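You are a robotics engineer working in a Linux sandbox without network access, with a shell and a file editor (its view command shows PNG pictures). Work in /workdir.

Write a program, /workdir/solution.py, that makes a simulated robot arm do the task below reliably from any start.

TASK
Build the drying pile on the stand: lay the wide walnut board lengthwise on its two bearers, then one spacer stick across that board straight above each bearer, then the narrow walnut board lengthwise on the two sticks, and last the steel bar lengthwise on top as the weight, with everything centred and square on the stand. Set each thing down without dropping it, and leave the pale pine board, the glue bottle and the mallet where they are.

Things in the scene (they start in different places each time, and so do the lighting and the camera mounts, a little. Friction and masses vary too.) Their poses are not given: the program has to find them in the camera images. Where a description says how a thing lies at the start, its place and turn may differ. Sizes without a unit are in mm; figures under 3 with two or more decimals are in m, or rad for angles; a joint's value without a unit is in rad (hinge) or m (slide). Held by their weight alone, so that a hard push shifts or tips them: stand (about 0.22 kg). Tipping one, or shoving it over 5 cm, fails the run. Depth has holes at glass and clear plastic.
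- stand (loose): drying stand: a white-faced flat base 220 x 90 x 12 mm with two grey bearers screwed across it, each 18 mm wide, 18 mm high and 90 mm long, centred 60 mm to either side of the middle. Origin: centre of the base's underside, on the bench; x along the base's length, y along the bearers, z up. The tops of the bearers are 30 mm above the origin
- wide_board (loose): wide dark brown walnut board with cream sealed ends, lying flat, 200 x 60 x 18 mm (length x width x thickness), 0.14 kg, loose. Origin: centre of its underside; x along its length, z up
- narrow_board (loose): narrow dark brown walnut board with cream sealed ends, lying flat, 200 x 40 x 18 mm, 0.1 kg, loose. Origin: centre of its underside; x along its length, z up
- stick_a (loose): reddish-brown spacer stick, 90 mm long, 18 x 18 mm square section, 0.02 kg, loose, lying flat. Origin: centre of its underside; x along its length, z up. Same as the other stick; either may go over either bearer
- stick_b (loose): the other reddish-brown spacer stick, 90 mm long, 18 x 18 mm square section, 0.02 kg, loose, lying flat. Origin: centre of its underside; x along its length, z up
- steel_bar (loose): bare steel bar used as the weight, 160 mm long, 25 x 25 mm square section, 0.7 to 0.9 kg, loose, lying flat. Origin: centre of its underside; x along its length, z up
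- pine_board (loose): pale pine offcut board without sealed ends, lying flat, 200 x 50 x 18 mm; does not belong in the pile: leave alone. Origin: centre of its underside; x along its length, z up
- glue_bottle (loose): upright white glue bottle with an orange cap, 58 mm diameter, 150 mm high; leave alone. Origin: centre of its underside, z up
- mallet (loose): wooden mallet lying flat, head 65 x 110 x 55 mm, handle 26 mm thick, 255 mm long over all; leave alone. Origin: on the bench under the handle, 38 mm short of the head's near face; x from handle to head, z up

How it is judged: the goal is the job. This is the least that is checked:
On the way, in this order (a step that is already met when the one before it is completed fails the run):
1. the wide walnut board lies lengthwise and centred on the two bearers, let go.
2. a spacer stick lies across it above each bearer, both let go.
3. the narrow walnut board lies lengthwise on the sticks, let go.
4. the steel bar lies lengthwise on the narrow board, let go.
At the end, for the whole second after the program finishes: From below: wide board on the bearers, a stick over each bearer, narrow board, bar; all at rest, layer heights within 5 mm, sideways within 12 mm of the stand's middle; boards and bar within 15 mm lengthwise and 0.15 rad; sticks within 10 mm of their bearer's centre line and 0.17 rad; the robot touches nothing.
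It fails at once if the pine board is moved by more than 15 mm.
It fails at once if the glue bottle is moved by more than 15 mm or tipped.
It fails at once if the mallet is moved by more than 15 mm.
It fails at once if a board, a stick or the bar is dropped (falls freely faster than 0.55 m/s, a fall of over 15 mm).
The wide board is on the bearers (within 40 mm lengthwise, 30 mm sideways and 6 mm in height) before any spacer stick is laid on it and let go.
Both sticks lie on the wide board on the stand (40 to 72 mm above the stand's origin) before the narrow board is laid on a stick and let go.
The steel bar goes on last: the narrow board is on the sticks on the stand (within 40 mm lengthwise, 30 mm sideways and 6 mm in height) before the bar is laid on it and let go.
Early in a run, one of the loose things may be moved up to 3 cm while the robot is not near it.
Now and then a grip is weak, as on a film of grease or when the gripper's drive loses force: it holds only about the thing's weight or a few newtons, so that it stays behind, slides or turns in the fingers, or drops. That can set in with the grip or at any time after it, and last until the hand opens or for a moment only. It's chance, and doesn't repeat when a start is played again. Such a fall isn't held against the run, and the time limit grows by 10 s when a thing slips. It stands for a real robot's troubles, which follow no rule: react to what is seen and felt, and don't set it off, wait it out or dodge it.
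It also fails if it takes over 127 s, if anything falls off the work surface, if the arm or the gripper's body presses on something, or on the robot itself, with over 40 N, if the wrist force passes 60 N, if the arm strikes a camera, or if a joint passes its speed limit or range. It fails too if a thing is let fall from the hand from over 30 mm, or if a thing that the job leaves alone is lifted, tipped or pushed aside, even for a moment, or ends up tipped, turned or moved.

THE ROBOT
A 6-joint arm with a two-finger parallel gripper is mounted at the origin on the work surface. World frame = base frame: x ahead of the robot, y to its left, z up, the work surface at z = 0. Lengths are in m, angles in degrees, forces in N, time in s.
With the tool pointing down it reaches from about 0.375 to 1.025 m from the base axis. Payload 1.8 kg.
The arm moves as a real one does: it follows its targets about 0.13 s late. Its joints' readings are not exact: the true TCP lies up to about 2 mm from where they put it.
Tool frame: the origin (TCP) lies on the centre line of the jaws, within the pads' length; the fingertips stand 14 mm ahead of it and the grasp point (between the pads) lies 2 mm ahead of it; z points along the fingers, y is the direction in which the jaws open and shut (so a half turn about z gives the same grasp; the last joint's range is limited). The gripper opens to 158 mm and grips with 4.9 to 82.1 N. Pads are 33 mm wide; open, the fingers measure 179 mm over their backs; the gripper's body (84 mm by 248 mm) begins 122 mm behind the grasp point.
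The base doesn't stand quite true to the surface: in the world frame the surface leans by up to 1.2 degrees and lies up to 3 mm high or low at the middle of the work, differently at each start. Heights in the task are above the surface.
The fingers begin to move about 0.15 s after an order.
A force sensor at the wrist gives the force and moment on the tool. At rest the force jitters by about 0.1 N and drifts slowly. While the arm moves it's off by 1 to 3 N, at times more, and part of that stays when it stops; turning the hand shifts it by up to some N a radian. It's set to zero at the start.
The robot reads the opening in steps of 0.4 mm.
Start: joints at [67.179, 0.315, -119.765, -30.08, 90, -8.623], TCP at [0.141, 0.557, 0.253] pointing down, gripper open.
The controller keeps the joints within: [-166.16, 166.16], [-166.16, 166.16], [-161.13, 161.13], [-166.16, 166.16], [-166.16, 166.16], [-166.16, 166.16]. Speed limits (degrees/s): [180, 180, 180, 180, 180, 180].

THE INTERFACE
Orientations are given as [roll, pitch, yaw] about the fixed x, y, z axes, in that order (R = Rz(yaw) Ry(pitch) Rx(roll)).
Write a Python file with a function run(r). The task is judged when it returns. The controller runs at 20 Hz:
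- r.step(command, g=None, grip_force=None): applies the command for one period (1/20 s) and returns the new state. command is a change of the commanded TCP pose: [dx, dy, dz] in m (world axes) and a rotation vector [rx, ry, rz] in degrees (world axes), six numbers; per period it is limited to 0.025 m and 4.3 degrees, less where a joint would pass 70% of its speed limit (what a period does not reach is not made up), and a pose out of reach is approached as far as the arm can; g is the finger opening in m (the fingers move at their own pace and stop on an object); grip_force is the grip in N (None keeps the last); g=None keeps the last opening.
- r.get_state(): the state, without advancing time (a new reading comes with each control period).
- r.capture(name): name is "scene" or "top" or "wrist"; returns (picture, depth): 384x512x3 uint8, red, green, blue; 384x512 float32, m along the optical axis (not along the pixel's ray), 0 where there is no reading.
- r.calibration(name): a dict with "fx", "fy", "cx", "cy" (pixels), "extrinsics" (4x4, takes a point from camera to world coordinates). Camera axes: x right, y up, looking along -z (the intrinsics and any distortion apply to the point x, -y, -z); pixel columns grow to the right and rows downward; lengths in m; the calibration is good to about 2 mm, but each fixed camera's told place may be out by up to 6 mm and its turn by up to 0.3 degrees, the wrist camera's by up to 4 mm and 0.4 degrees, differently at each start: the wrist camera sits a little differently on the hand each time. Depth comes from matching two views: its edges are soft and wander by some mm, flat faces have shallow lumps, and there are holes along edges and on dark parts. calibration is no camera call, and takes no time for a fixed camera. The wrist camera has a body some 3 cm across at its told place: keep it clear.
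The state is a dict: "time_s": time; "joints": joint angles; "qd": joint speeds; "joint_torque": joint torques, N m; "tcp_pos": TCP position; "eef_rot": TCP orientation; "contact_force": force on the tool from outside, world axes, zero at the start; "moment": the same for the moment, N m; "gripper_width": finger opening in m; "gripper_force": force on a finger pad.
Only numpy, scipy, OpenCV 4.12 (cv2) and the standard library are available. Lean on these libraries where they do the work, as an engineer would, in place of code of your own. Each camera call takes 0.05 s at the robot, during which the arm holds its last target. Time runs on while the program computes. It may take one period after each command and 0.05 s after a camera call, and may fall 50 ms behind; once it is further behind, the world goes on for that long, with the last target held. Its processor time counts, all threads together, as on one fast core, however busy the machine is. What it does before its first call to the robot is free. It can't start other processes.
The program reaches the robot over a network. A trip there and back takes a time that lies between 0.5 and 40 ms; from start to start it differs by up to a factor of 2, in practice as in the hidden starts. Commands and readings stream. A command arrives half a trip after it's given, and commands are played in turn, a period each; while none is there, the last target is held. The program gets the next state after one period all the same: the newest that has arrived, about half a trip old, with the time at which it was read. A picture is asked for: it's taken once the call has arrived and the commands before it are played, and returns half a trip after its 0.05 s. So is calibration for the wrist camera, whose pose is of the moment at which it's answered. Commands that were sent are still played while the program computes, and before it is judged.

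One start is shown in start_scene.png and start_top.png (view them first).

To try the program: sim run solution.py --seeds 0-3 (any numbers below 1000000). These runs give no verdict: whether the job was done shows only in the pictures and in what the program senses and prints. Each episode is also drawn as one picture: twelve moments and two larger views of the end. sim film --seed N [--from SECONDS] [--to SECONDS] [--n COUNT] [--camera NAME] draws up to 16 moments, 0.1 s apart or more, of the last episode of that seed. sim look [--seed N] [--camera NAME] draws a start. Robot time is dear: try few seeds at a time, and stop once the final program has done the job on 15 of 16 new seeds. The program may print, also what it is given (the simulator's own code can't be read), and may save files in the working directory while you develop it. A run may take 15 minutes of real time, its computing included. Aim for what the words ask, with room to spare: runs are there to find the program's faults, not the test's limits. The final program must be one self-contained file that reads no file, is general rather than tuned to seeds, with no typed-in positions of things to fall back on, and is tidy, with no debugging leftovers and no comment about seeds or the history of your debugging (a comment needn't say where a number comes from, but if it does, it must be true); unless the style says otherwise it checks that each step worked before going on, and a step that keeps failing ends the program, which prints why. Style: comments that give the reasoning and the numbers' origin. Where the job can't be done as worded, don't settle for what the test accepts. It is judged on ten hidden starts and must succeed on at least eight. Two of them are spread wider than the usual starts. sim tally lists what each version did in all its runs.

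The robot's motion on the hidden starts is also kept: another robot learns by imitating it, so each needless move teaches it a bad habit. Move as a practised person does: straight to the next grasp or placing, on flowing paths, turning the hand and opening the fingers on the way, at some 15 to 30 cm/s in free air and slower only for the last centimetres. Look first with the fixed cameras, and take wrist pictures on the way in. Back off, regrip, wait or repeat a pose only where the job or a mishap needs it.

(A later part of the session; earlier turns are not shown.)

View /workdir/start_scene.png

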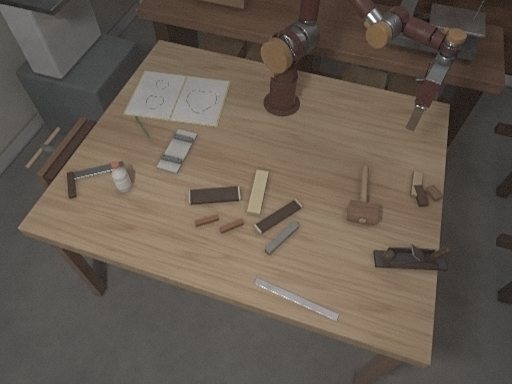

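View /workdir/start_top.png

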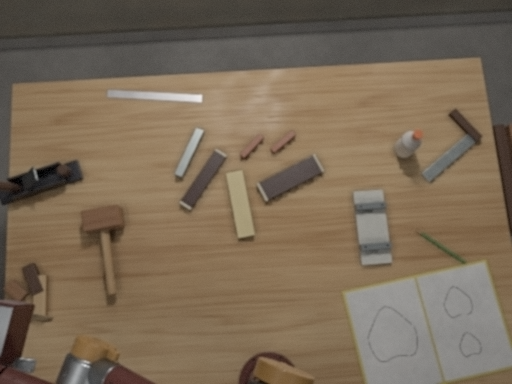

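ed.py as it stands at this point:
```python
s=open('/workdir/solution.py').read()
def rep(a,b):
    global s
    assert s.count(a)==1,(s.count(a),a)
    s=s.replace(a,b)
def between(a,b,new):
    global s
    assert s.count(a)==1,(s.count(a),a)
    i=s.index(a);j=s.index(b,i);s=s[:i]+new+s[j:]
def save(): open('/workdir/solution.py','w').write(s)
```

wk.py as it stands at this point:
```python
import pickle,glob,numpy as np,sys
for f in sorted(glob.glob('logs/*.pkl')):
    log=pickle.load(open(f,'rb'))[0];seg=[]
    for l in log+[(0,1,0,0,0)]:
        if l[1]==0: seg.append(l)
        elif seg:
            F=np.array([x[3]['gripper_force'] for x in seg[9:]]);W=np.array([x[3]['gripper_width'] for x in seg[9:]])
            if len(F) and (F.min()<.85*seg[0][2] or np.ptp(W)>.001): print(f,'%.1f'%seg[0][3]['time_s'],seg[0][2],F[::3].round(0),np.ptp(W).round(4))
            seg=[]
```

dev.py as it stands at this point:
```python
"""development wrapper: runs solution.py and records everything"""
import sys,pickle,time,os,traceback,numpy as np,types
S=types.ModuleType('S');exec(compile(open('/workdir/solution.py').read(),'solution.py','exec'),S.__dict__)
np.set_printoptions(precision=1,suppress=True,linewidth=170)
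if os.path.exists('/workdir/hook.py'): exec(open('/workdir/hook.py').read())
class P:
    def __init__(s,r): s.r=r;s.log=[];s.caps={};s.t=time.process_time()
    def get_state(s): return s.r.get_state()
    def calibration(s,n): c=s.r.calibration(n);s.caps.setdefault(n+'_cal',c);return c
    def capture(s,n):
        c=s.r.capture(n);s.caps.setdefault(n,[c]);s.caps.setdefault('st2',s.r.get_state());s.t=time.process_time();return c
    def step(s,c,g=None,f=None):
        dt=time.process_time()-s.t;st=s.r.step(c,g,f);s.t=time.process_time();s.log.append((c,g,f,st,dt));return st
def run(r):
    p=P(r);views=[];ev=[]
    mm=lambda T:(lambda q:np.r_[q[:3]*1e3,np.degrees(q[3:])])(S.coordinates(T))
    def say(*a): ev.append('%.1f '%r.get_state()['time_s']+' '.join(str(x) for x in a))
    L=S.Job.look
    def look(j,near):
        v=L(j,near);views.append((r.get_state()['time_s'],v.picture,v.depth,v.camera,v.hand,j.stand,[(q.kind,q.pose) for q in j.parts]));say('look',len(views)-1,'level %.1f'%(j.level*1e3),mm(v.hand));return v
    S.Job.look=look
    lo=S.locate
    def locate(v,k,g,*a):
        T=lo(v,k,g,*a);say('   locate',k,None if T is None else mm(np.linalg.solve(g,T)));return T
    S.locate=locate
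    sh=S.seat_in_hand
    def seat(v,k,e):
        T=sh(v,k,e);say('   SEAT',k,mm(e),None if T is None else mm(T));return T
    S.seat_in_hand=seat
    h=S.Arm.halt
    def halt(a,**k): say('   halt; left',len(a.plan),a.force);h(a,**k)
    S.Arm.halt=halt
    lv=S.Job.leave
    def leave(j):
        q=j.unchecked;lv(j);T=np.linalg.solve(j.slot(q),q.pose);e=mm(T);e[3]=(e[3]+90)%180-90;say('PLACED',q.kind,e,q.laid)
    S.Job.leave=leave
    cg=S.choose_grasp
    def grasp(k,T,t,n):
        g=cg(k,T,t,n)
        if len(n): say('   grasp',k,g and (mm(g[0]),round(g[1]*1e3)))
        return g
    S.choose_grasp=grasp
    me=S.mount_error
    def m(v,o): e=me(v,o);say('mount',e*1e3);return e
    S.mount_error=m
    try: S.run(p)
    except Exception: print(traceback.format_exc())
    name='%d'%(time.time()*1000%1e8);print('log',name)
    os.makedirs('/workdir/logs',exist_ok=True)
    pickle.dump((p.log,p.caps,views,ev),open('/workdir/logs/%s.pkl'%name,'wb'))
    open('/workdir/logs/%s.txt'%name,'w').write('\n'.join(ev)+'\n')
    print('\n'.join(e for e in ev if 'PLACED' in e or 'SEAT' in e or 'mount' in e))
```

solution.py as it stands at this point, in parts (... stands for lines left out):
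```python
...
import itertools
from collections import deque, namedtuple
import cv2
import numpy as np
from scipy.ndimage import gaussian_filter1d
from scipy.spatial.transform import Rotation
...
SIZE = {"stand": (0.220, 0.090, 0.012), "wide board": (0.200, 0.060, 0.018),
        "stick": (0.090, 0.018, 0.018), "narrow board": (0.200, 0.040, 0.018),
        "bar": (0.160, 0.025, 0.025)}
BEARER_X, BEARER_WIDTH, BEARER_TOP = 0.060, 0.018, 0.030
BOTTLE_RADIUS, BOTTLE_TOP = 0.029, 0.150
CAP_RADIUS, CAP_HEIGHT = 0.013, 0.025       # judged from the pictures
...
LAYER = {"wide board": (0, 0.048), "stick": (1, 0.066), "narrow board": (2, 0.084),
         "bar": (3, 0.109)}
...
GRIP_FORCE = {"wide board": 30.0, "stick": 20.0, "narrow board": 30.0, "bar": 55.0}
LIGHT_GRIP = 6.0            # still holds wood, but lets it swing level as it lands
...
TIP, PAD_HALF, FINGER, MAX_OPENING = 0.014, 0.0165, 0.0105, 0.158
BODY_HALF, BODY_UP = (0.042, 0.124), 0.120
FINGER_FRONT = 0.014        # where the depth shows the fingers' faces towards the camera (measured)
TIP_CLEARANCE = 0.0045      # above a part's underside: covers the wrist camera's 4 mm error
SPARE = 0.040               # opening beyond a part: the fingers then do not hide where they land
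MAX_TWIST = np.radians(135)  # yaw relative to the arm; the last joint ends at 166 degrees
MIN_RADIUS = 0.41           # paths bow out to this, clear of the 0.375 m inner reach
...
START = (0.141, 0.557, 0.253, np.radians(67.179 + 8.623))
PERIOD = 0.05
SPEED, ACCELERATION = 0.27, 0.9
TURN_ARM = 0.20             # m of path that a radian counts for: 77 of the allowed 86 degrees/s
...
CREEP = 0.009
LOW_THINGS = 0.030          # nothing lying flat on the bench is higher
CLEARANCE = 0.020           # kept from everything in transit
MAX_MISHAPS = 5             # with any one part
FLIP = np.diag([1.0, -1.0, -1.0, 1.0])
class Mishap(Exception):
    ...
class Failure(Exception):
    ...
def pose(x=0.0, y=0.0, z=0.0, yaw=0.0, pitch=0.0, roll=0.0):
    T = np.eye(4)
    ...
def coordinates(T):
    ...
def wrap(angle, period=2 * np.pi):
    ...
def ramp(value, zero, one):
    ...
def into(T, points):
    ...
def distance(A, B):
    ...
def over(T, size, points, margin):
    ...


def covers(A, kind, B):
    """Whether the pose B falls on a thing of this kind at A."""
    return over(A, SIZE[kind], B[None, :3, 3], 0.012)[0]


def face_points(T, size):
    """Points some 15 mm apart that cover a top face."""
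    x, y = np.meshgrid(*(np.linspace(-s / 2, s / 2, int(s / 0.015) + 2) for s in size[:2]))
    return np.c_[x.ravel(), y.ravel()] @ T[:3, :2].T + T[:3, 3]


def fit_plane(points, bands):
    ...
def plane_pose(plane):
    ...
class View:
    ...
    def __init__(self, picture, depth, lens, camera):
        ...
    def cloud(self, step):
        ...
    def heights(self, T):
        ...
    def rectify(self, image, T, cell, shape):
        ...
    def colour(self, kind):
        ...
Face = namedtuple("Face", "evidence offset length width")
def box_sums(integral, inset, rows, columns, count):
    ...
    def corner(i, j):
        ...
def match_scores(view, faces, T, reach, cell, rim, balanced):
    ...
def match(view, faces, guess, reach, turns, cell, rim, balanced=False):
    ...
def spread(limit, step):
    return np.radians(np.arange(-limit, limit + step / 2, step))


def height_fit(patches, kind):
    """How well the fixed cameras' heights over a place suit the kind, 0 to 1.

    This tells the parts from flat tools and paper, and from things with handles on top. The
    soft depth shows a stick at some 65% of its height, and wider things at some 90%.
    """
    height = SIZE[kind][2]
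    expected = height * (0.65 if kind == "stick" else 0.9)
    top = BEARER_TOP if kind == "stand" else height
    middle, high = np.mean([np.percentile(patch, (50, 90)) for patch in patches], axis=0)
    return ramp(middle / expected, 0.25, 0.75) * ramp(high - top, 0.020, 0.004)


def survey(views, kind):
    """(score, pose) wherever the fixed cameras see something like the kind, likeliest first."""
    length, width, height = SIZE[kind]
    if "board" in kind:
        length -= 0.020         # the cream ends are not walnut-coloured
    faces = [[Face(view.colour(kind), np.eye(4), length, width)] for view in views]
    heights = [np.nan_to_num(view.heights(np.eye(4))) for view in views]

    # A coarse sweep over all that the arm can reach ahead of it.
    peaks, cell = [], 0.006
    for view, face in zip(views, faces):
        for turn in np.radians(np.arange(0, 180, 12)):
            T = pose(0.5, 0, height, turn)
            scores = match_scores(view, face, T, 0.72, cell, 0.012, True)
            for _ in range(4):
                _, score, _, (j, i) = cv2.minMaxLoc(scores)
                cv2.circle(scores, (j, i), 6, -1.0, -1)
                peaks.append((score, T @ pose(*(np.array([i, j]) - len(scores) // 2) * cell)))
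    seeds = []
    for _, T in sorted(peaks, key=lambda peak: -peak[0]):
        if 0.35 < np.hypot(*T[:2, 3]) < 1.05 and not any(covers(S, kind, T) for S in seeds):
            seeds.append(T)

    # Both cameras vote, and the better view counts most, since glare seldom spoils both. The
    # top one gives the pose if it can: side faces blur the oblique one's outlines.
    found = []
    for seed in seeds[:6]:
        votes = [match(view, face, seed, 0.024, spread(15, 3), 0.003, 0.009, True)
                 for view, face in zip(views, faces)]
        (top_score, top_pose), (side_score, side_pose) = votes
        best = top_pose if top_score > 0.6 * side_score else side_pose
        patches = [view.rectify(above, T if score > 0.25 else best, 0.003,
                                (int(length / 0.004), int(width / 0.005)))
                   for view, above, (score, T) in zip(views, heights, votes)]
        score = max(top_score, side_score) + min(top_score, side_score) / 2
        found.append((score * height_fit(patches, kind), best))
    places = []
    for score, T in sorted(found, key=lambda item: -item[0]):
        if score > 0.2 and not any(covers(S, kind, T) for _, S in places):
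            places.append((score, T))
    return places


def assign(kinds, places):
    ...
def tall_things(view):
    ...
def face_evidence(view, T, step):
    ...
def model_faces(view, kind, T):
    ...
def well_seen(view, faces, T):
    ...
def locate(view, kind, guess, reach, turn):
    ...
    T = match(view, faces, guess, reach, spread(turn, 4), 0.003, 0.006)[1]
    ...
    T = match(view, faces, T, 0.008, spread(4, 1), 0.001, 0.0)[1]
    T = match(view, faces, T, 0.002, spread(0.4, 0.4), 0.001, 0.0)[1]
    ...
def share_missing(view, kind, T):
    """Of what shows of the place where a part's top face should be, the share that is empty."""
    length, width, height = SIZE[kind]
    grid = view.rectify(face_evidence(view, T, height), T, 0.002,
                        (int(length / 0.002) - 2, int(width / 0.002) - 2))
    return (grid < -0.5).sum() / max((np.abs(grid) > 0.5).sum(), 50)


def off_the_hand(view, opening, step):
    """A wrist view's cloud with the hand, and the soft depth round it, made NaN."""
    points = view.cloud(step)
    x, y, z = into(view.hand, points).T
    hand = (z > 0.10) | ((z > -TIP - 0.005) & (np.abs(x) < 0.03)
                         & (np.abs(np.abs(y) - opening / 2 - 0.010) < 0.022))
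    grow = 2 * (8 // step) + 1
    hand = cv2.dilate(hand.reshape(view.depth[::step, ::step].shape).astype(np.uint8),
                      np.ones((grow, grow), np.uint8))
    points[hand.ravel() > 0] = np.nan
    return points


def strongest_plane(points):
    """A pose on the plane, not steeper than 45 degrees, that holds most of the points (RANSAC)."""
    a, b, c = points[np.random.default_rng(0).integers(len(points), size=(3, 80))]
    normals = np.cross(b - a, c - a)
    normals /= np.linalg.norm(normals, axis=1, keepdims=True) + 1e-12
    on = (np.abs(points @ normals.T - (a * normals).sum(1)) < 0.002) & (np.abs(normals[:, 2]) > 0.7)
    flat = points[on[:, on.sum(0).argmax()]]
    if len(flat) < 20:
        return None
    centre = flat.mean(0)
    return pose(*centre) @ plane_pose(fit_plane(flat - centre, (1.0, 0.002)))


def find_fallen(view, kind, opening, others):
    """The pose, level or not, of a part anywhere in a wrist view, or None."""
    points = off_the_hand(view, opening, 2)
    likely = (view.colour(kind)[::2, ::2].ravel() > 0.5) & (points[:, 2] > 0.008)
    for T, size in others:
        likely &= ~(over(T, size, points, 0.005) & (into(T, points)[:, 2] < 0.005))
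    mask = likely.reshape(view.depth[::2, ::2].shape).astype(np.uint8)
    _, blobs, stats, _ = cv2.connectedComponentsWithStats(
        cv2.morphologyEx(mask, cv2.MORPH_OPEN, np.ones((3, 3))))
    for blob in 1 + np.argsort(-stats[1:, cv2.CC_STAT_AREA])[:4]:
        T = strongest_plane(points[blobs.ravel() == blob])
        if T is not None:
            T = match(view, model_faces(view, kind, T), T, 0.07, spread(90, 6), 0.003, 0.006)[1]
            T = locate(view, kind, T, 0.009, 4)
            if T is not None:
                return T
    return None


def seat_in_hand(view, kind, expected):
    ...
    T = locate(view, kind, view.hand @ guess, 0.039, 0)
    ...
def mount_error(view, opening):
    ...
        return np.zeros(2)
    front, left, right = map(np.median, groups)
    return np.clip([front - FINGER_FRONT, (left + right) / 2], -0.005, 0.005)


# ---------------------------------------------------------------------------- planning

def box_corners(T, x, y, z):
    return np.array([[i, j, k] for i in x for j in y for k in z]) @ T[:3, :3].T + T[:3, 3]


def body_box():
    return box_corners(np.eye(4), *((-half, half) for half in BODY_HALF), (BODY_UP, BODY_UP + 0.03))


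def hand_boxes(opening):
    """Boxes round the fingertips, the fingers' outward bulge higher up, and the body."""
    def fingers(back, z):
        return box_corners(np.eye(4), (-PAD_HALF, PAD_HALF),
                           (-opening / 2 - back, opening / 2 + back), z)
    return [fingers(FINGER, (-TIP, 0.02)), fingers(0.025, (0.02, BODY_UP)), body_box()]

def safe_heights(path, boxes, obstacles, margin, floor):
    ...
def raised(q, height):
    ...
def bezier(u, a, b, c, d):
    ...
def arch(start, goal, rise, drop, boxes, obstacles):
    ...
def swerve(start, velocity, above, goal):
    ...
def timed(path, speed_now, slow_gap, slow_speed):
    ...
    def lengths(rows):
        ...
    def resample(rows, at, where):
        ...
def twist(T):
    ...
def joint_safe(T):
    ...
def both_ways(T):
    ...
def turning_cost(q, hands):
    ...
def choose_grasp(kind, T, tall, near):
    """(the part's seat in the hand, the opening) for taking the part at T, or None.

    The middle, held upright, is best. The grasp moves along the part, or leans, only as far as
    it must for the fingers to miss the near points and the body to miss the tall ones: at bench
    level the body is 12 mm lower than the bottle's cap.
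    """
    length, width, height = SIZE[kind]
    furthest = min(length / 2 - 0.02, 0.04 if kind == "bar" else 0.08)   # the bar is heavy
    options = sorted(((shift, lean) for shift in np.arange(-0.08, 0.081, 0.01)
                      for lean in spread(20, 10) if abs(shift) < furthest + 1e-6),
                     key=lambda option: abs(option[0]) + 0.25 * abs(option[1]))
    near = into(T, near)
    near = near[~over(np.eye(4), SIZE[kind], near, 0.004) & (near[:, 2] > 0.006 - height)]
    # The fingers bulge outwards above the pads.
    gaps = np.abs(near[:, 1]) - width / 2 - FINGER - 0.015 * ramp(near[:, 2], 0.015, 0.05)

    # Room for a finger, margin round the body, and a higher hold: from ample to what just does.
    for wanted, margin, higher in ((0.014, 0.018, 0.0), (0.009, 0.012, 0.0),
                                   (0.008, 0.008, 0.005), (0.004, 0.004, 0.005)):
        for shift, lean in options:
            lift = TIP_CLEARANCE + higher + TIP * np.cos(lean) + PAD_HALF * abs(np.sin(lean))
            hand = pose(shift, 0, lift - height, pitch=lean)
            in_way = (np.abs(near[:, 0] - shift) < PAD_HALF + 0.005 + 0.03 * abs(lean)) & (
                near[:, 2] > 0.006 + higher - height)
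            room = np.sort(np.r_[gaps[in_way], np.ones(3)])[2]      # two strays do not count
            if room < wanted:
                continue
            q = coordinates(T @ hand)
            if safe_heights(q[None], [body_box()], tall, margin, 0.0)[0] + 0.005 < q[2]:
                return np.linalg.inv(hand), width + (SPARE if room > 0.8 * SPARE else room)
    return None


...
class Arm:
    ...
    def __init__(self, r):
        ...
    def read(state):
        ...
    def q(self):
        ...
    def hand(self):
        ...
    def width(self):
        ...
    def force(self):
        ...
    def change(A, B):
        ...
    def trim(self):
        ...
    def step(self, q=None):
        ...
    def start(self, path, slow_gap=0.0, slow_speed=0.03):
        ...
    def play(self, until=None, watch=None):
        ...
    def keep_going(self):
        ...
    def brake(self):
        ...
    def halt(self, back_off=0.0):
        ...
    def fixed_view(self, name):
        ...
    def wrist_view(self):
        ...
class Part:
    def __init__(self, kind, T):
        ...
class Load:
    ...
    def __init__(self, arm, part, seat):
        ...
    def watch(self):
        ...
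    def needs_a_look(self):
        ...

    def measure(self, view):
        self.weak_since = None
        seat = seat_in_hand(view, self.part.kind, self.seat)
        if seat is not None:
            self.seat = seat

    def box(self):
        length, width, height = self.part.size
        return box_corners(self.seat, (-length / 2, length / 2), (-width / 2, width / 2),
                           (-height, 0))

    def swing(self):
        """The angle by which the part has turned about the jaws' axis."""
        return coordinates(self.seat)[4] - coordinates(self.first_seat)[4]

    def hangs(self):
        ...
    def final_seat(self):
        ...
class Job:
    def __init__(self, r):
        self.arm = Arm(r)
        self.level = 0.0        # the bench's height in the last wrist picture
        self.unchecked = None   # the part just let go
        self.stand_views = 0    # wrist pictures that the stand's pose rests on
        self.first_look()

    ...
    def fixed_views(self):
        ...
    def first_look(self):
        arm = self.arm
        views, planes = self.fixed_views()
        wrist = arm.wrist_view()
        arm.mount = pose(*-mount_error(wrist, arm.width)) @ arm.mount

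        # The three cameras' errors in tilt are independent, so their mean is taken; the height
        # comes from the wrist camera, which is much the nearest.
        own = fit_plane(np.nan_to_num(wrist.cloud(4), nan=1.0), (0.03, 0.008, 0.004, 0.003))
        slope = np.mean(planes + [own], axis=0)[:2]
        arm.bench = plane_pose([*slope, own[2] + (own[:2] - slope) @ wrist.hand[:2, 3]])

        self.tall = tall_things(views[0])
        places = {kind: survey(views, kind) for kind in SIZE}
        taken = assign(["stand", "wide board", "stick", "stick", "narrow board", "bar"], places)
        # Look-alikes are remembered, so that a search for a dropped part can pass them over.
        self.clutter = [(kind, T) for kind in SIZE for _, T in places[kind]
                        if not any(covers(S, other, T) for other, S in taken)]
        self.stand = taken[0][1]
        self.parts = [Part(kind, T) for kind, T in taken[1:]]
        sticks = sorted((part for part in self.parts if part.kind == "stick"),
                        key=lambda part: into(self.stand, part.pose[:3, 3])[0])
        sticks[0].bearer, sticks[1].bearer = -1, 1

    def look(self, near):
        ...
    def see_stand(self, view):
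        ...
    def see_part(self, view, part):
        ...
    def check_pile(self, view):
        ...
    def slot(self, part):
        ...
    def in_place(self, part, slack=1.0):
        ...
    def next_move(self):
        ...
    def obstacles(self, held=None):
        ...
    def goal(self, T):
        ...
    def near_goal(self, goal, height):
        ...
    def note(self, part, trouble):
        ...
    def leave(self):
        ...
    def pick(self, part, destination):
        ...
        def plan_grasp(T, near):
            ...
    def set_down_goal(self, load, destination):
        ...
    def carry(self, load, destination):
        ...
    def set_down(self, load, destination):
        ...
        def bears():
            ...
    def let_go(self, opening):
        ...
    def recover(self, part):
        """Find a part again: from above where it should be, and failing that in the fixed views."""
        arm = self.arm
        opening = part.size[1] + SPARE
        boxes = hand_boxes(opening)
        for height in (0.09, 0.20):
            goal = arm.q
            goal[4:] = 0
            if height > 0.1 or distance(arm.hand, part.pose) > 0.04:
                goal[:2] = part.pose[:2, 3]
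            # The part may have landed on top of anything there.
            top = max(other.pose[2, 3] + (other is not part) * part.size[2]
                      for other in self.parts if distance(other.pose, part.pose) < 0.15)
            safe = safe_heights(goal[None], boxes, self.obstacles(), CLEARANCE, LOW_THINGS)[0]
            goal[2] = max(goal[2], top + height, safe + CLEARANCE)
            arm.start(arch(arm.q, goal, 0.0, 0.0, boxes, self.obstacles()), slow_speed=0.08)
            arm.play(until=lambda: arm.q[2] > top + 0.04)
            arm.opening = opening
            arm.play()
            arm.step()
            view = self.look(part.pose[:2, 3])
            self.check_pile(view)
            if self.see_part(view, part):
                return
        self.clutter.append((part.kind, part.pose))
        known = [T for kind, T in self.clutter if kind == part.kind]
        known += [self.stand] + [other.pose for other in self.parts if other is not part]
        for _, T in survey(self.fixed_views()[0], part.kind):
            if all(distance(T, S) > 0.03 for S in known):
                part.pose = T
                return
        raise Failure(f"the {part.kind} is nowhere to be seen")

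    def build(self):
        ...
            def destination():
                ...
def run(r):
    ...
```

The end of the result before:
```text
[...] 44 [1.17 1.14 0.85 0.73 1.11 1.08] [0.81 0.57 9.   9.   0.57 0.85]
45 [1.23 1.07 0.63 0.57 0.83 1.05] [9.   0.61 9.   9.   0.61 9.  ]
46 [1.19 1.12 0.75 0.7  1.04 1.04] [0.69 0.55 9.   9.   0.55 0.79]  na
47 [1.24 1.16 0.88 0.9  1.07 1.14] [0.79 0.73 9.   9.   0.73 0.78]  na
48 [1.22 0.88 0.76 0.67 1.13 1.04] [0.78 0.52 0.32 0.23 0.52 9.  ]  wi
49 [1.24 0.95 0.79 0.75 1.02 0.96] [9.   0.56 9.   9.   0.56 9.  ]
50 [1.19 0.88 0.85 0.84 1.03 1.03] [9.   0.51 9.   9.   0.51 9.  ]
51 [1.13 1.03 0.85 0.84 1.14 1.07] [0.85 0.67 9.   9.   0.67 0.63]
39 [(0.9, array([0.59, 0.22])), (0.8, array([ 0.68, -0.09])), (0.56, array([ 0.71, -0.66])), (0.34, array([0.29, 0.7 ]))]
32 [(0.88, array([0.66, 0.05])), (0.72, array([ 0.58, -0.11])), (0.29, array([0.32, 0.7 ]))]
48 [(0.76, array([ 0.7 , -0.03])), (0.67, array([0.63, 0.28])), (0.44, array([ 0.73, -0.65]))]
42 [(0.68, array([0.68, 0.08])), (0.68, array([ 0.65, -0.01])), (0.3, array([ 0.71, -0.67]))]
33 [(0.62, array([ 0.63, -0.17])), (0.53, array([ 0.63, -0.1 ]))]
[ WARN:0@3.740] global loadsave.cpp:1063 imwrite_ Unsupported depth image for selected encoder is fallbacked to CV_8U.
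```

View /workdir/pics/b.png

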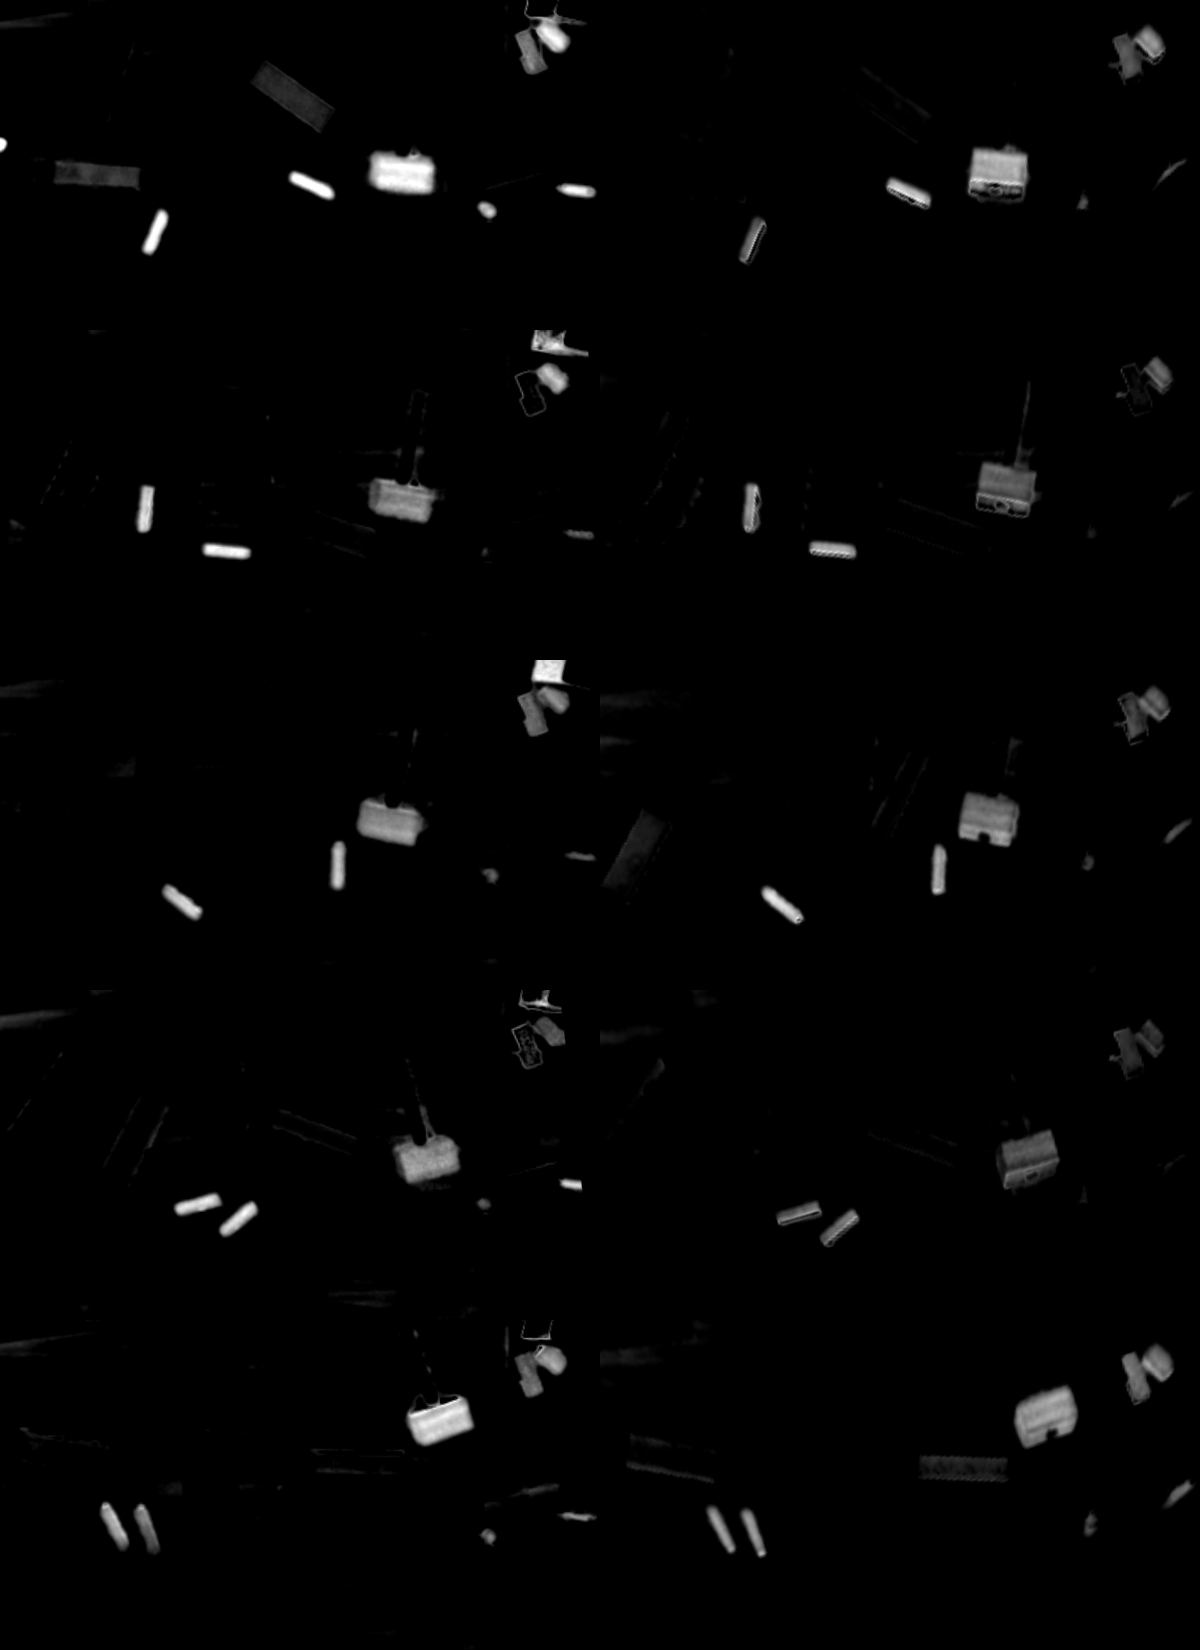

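```bash
cd /workdir; python3 - <<'E'
from ed import *
between("    This tells the parts from flat","def survey",'''    This tells the parts from flat tools and paper, and from things with handles on top. A stick
    is too small to stand out reliably from the depth's lumps, so it only must not be too high.
    """
    height = SIZE[kind][2]
    top = BEARER_TOP if kind == "stand" else height
    middle, high = np.mean([np.percentile(patch, (50, 90)) for patch in patches], axis=0)
    stands_out = 1.0 if kind == "stick" else ramp(middle / height, 0.22, 0.68)
    return stands_out * ramp(high - top, 0.020, 0.004)


''')
rep("""        found.append((score * height_fit(patches, kind), best))
""","""        reachable = ramp(np.hypot(*best[:2, 3]), 1.1, 0.85)    # parts hardly lie at arm's length
        found.append((score * height_fit(patches, kind) * reachable, best))
""")
between("def off_the_hand","def strongest_plane",'''def solid_points(view, opening, step):
    """A wrist view's cloud with the hand, and the soft skirts of all edges, made NaN."""
    points = view.cloud(step)
    x, y, z = into(view.hand, points).T
    hand = (z > 0.10) | ((z > -TIP - 0.005) & (np.abs(x) < 0.03)
                         & (np.abs(np.abs(y) - opening / 2 - 0.010) < 0.022))
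    steep = cv2.morphologyEx(cv2.medianBlur(view.depth, 3), cv2.MORPH_GRADIENT,
                             np.ones((3, 3), np.uint8)) > 0.004
    hand = cv2.dilate(hand.reshape(steep[::step, ::step].shape).astype(np.uint8),
                      np.ones((3, 3), np.uint8))
    points[((hand > 0) | steep[::step, ::step]).ravel()] = np.nan
    return points


''')
import ed
ed.s=ed.s.replace('off_the_hand','solid_points')
rep("not steeper than 45 degrees","not steeper than 35 degrees")
rep("""    on = (np.abs(points @ normals.T - (a * normals).sum(1)) < 0.002) & (np.abs(normals[:, 2]) > 0.7)
""","""    on = np.abs(points @ normals.T - (a * normals).sum(1)) < 0.002
    on &= np.abs(normals[:, 2]) > np.cos(np.radians(35))
""")
rep("""    flat = points[on""","""    flat = points[on""")
rep("""        T = strongest_plane(points[blobs.ravel() == blob])
""","""        T = strongest_plane(points[blobs.ravel() == blob][::2])
""")
rep("""            if T is not None:
                return T
    return None""","""            # A sloping face of something else would have the part reach into the bench.
            if T is not None and part_box(T, kind)[:, 2].min() > -0.006:
                return T
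    return None""")
rep("""def box_corners(T, x, y, z):
    return np.array([[i, j, k] for i in x for j in y for k in z]) @ T[:3, :3].T + T[:3, 3]


""","")
rep("""def face_points(""",'''def box_corners(T, x, y, z):
    return np.array(list(itertools.product(x, y, z))) @ T[:3, :3].T + T[:3, 3]


def part_box(T, kind):
    length, width, height = SIZE[kind]
    return box_corners(T, (-length / 2, length / 2), (-width / 2, width / 2), (-height, 0))


def face_points(''')
between("    def box(self):","    def swing","""    def box(self):
        return part_box(self.seat, self.part.kind)

""")
rep("""    near = near[~over(np.eye(4), SIZE[kind], near, 0.004) & (near[:, 2] > 0.006 - height)]
    # The fingers bulge outwards above the pads.
    gaps = np.abs(near[:, 1]) - width / 2 - FINGER - 0.015 * ramp(near[:, 2], 0.015, 0.05)
""","""    near = near[~over(np.eye(4), SIZE[kind], near, 0.006) & (near[:, 2] > 0.006 - height)]
    # The fingers bulge outwards above the pads, and the points stop some 2 mm short of an edge.
    gaps = np.abs(near[:, 1]) - width / 2 - FINGER - 0.015 * ramp(near[:, 2], 0.015, 0.05) - 0.002
""")
between("        self.clutter.append((part.kind","    def build","""        self.searched.append(part.pose)
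        taken = self.searched + [self.stand] + [p.pose for p in self.parts if p is not part]
        places = [T for _, T in survey(self.fixed_views()[0], part.kind)
                  if all(distance(T, S) > 0.03 for S in taken)]
        if not places:
            raise Failure(f"the {part.kind} cannot be made out lying free anywhere")
        part.pose = min(places, key=lambda T: any(distance(T, S) < 0.03 for S in self.clutter))

""")
rep("""        # Look-alikes are remembered, so that a search for a dropped part can pass them over.
        self.clutter = [(kind, T) for kind""","""        # Look-alikes are remembered, so that a search for a lost part tries them last.
        self.clutter = [T for kind""")
rep("""        self.stand_views = 0 ""","""        self.searched = []      # places where a lost part turned out not to be
        self.stand_views = 0 """)
save()
E
OMP_NUM_THREADS=1 python3 t1.py | awk '{print}' | tr -d '[]' | awk '{for(i=2;i<=13;i++){if(NR==1||$i<m[i])m[i]=$i}} /FAIL|None/{print} END{for(i=2;i<=13;i++)printf "%s ",m[i];print ""}'
cat > t5.py <<'E'
import pickle,sys,glob,time,numpy as np,solution as S
np.set_printoptions(precision=3,suppress=True,linewidth=170)
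for f in sorted(glob.glob('logs/*.pkl')):
    log,caps,views,ev=pickle.load(open(f,'rb'));T_=np.array([l[3]['time_s'] for l in log]);o=[]
    for n,e in enumerate(ev):
        if ' grasp ' in e:
            i=int([x for x in ev[:n] if ' look ' in x][-1].split()[2]);kind=next(k for k in S.SIZE if 'grasp '+k in e)
            t,im,dep,cam,hand,st,parts=views[i];v=S.View(im,dep,caps['wrist_cal'],cam);v.hand=hand
            g=min((p for k,p in parts if k==kind),key=lambda p:S.distance(p,hand));T=S.locate(v,kind,g,.045,20)
            if T is None: o.append('??');continue
            q=S.coordinates(T)
            if abs(q[4])<.04 and abs(q[5])<.15: T=S.pose(*q[:4])
            near=S.solid_points(v,log[np.searchsorted(T_,t)-1][3]['gripper_width'],3);near=near[np.hypot(*(near[:,:2]-T[:2,3]).T)<.2]
            r=S.choose_grasp(kind,T,near[near[:,2]>.1],near)
            o.append('%s:%s'%(kind[:2],r and '%d/%d/%d'%(round(r[0][0,3]*1e3),round((r[0][2,3]-S.SIZE[kind][2]+.0185)*1e3),round((r[1]-S.SIZE[kind][1])*1e3))))
    print(f,*o)
E
python3 t5.py; grep -B14 -A8 'PLACED stick.*False' logs/17511953.txt; grep -A22 '^13.2' logs/17492930.txt | cut -c1-110; python3 - <<'E'
import pickle
for n in ('17511953','17492930'): print([(i,round(v[0],1)) for i,v in enumerate(pickle.load(open('/workdir/logs/%s.pkl'%n,'rb'))[2])])
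E
```

```text
1.09 0.81 0.62 0.53 0.83 0.92 0.68 0.39 0.08 0.03 0.39 0.61 
logs/16702580.pkl wi:0/0/40 st:0/0/40 st:0/0/40 na:0/0/40 ba:0/0/40
logs/16919209.pkl wi:0/0/40 st:0/0/23 st:0/0/40 na:0/0/40 ba:0/0/40
logs/16923761.pkl wi:0/0/22 st:0/0/31 st:0/0/40 st:0/0/40 na:0/0/40 ba:0/0/40
logs/16941707.pkl wi:0/0/40 st:0/0/24 st:0/0/40 st:0/0/40 st:0/0/40 na:0/0/40 ba:0/0/40
logs/16954321.pkl wi:0/0/40 st:-10/0/15 st:0/0/40 st:0/0/40 na:0/0/40 na:0/0/40 na:0/0/40 ba:0/0/40
logs/16992573.pkl wi:0/0/40 wi:0/0/40 st:0/0/31 st:0/0/40 st:0/0/40 na:0/0/40 ba:0/0/40
logs/17000103.pkl wi:0/0/40 wi:0/0/40 wi:0/0/40 st:0/0/40 st:0/0/40 na:0/0/40 ba:0/0/40
logs/17334999.pkl wi:0/0/40 st:0/0/40 st:0/0/40 na:0/0/40 ba:0/0/40
logs/17336808.pkl wi:0/0/40 st:0/0/40 st:0/0/40 na:-50/0/40 ba:0/0/40
logs/17347334.pkl wi:0/0/40 st:0/0/40 st:0/0/40 na:0/0/40 ba:0/0/40
logs/17349516.pkl wi:0/0/40 st:0/0/40 st:0/0/40 na:0/0/40 ba:0/0/40
logs/17389876.pkl wi:0/0/40 st:0/0/40 st:0/0/40 na:0/0/40 ba:0/0/40
logs/17403644.pkl wi:0/0/40 st:0/0/19 st:0/0/40 na:0/0/40 ba:0/0/40 ba:0/0/40
logs/17448558.pkl wi:0/0/40 wi:None
logs/17462905.pkl wi:0/0/40 wi:None
logs/17473208.pkl ?? ??
logs/17492930.pkl wi:0/0/25 ?? st:0/0/20 st:0/0/40 st:0/0/27 na:0/0/40 ba:0/0/40
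logs/17496139.pkl wi:0/0/40 st:0/0/40
logs/17511953.pkl wi:0/0/40 st:0/0/40 st:0/0/40 st:0/0/40 st:0/0/40 st:0/0/40 st:20/0/10 na:0/0/40 ba:0/0/40
15.5 look 6 level -0.2 [ 541.6 -266.1  151.   -94.6   -0.7    0.1]
15.5    locate stand [ 0.  1.  0.  0. -0.  0.]
15.5    locate stick None
15.5    locate stick None
15.5    locate stick [ 1.  -0.  -0.2 -1.6  0.  -5.7]
16.4 look 7 level -1.7 [ 560.6 -174.1  115.8  -80.8   -0.5    0.5]
16.4    locate stick [-0.  -1.   0.9 -1.  -0.1 -4.1]
16.4    grasp stick (array([ 0. ,  0. , -0.5,  0. , -0. ,  0. ]), 58)
18.5 look 8 level -0.1 [ 548.4 -228.9  113.   -89.5   -0.5    0.2]
18.5    locate stick [ 1.   1.  -0.6 -0.4  0.1  2.2]
18.5    SEAT stick [ 0.   0.  -0.5  0.  -0.   0. ] [1.  1.  0.9 0.  0.1 0. ]
20.9 look 9 level 0.2 [ 539.1 -259.3  115.   -94.3   -0.5   -0.1]
20.9    locate stand [ 1.  3.  0.  0. -0.  0.]
20.9    locate stick [-3.  -8.   2.3  1.4  0.1  2.2]
20.9 PLACED stick [ 3.6  7.3  0.5  1.4 -0.   0. ] False
21.5 look 10 level 0.0 [ 546.8 -223.   142.3  -91.    -0.4   -0.1]
21.5    locate stick [ 3.  -1.  -0.2 -0.6  0.2 -0. ]
21.5    grasp stick (array([ 0. ,  0. , -0.5,  0. , -0. ,  0. ]), 58)
23.8 look 11 level 0.2 [ 541.7 -266.3  150.9  -94.6   -0.5    0.2]
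23.8    locate stand [-0.  -1.   0.  -0.4 -0.   0. ]
23.8    locate stick [-2.  -3.   0.1  0.  -0.1  0.2]
24.0 look 12 level -1.1 [ 540.1 -265.   156.3  -94.4   -0.4    0.2]
24.0    locate stick [-0.   0.   0.1  0.  -0.5 -3. ]
[(0, 4.0), (1, 6.5), (2, 7.1), (3, 9.1), (4, 10.9), (5, 14.4), (6, 15.5), (7, 16.4), (8, 18.5), (9, 20.9), (10, 21.5), (11, 23.8), (12, 24.0), (13, 25.7), (14, 27.6), (15, 29.7), (16, 33.5), (17, 34.1), (18, 37.0), (19, 39.1), (20, 40.2), (21, 42.8), (22, 45.0), (23, 46.3), (24, 49.3), (25, 51.7)]
[(0, 3.3), (1, 5.3), (2, 5.8), (3, 6.9), (4, 7.0), (5, 8.6), (6, 10.0), (7, 10.6), (8, 13.4), (9, 14.5), (10, 15.1), (11, 16.0), (12, 16.5), (13, 18.1), (14, 20.2), (15, 21.6), (16, 24.7), (17, 26.9), (18, 28.1), (19, 31.4), (20, 33.6), (21, 34.8), (22, 37.5), (23, 40.0)]
```

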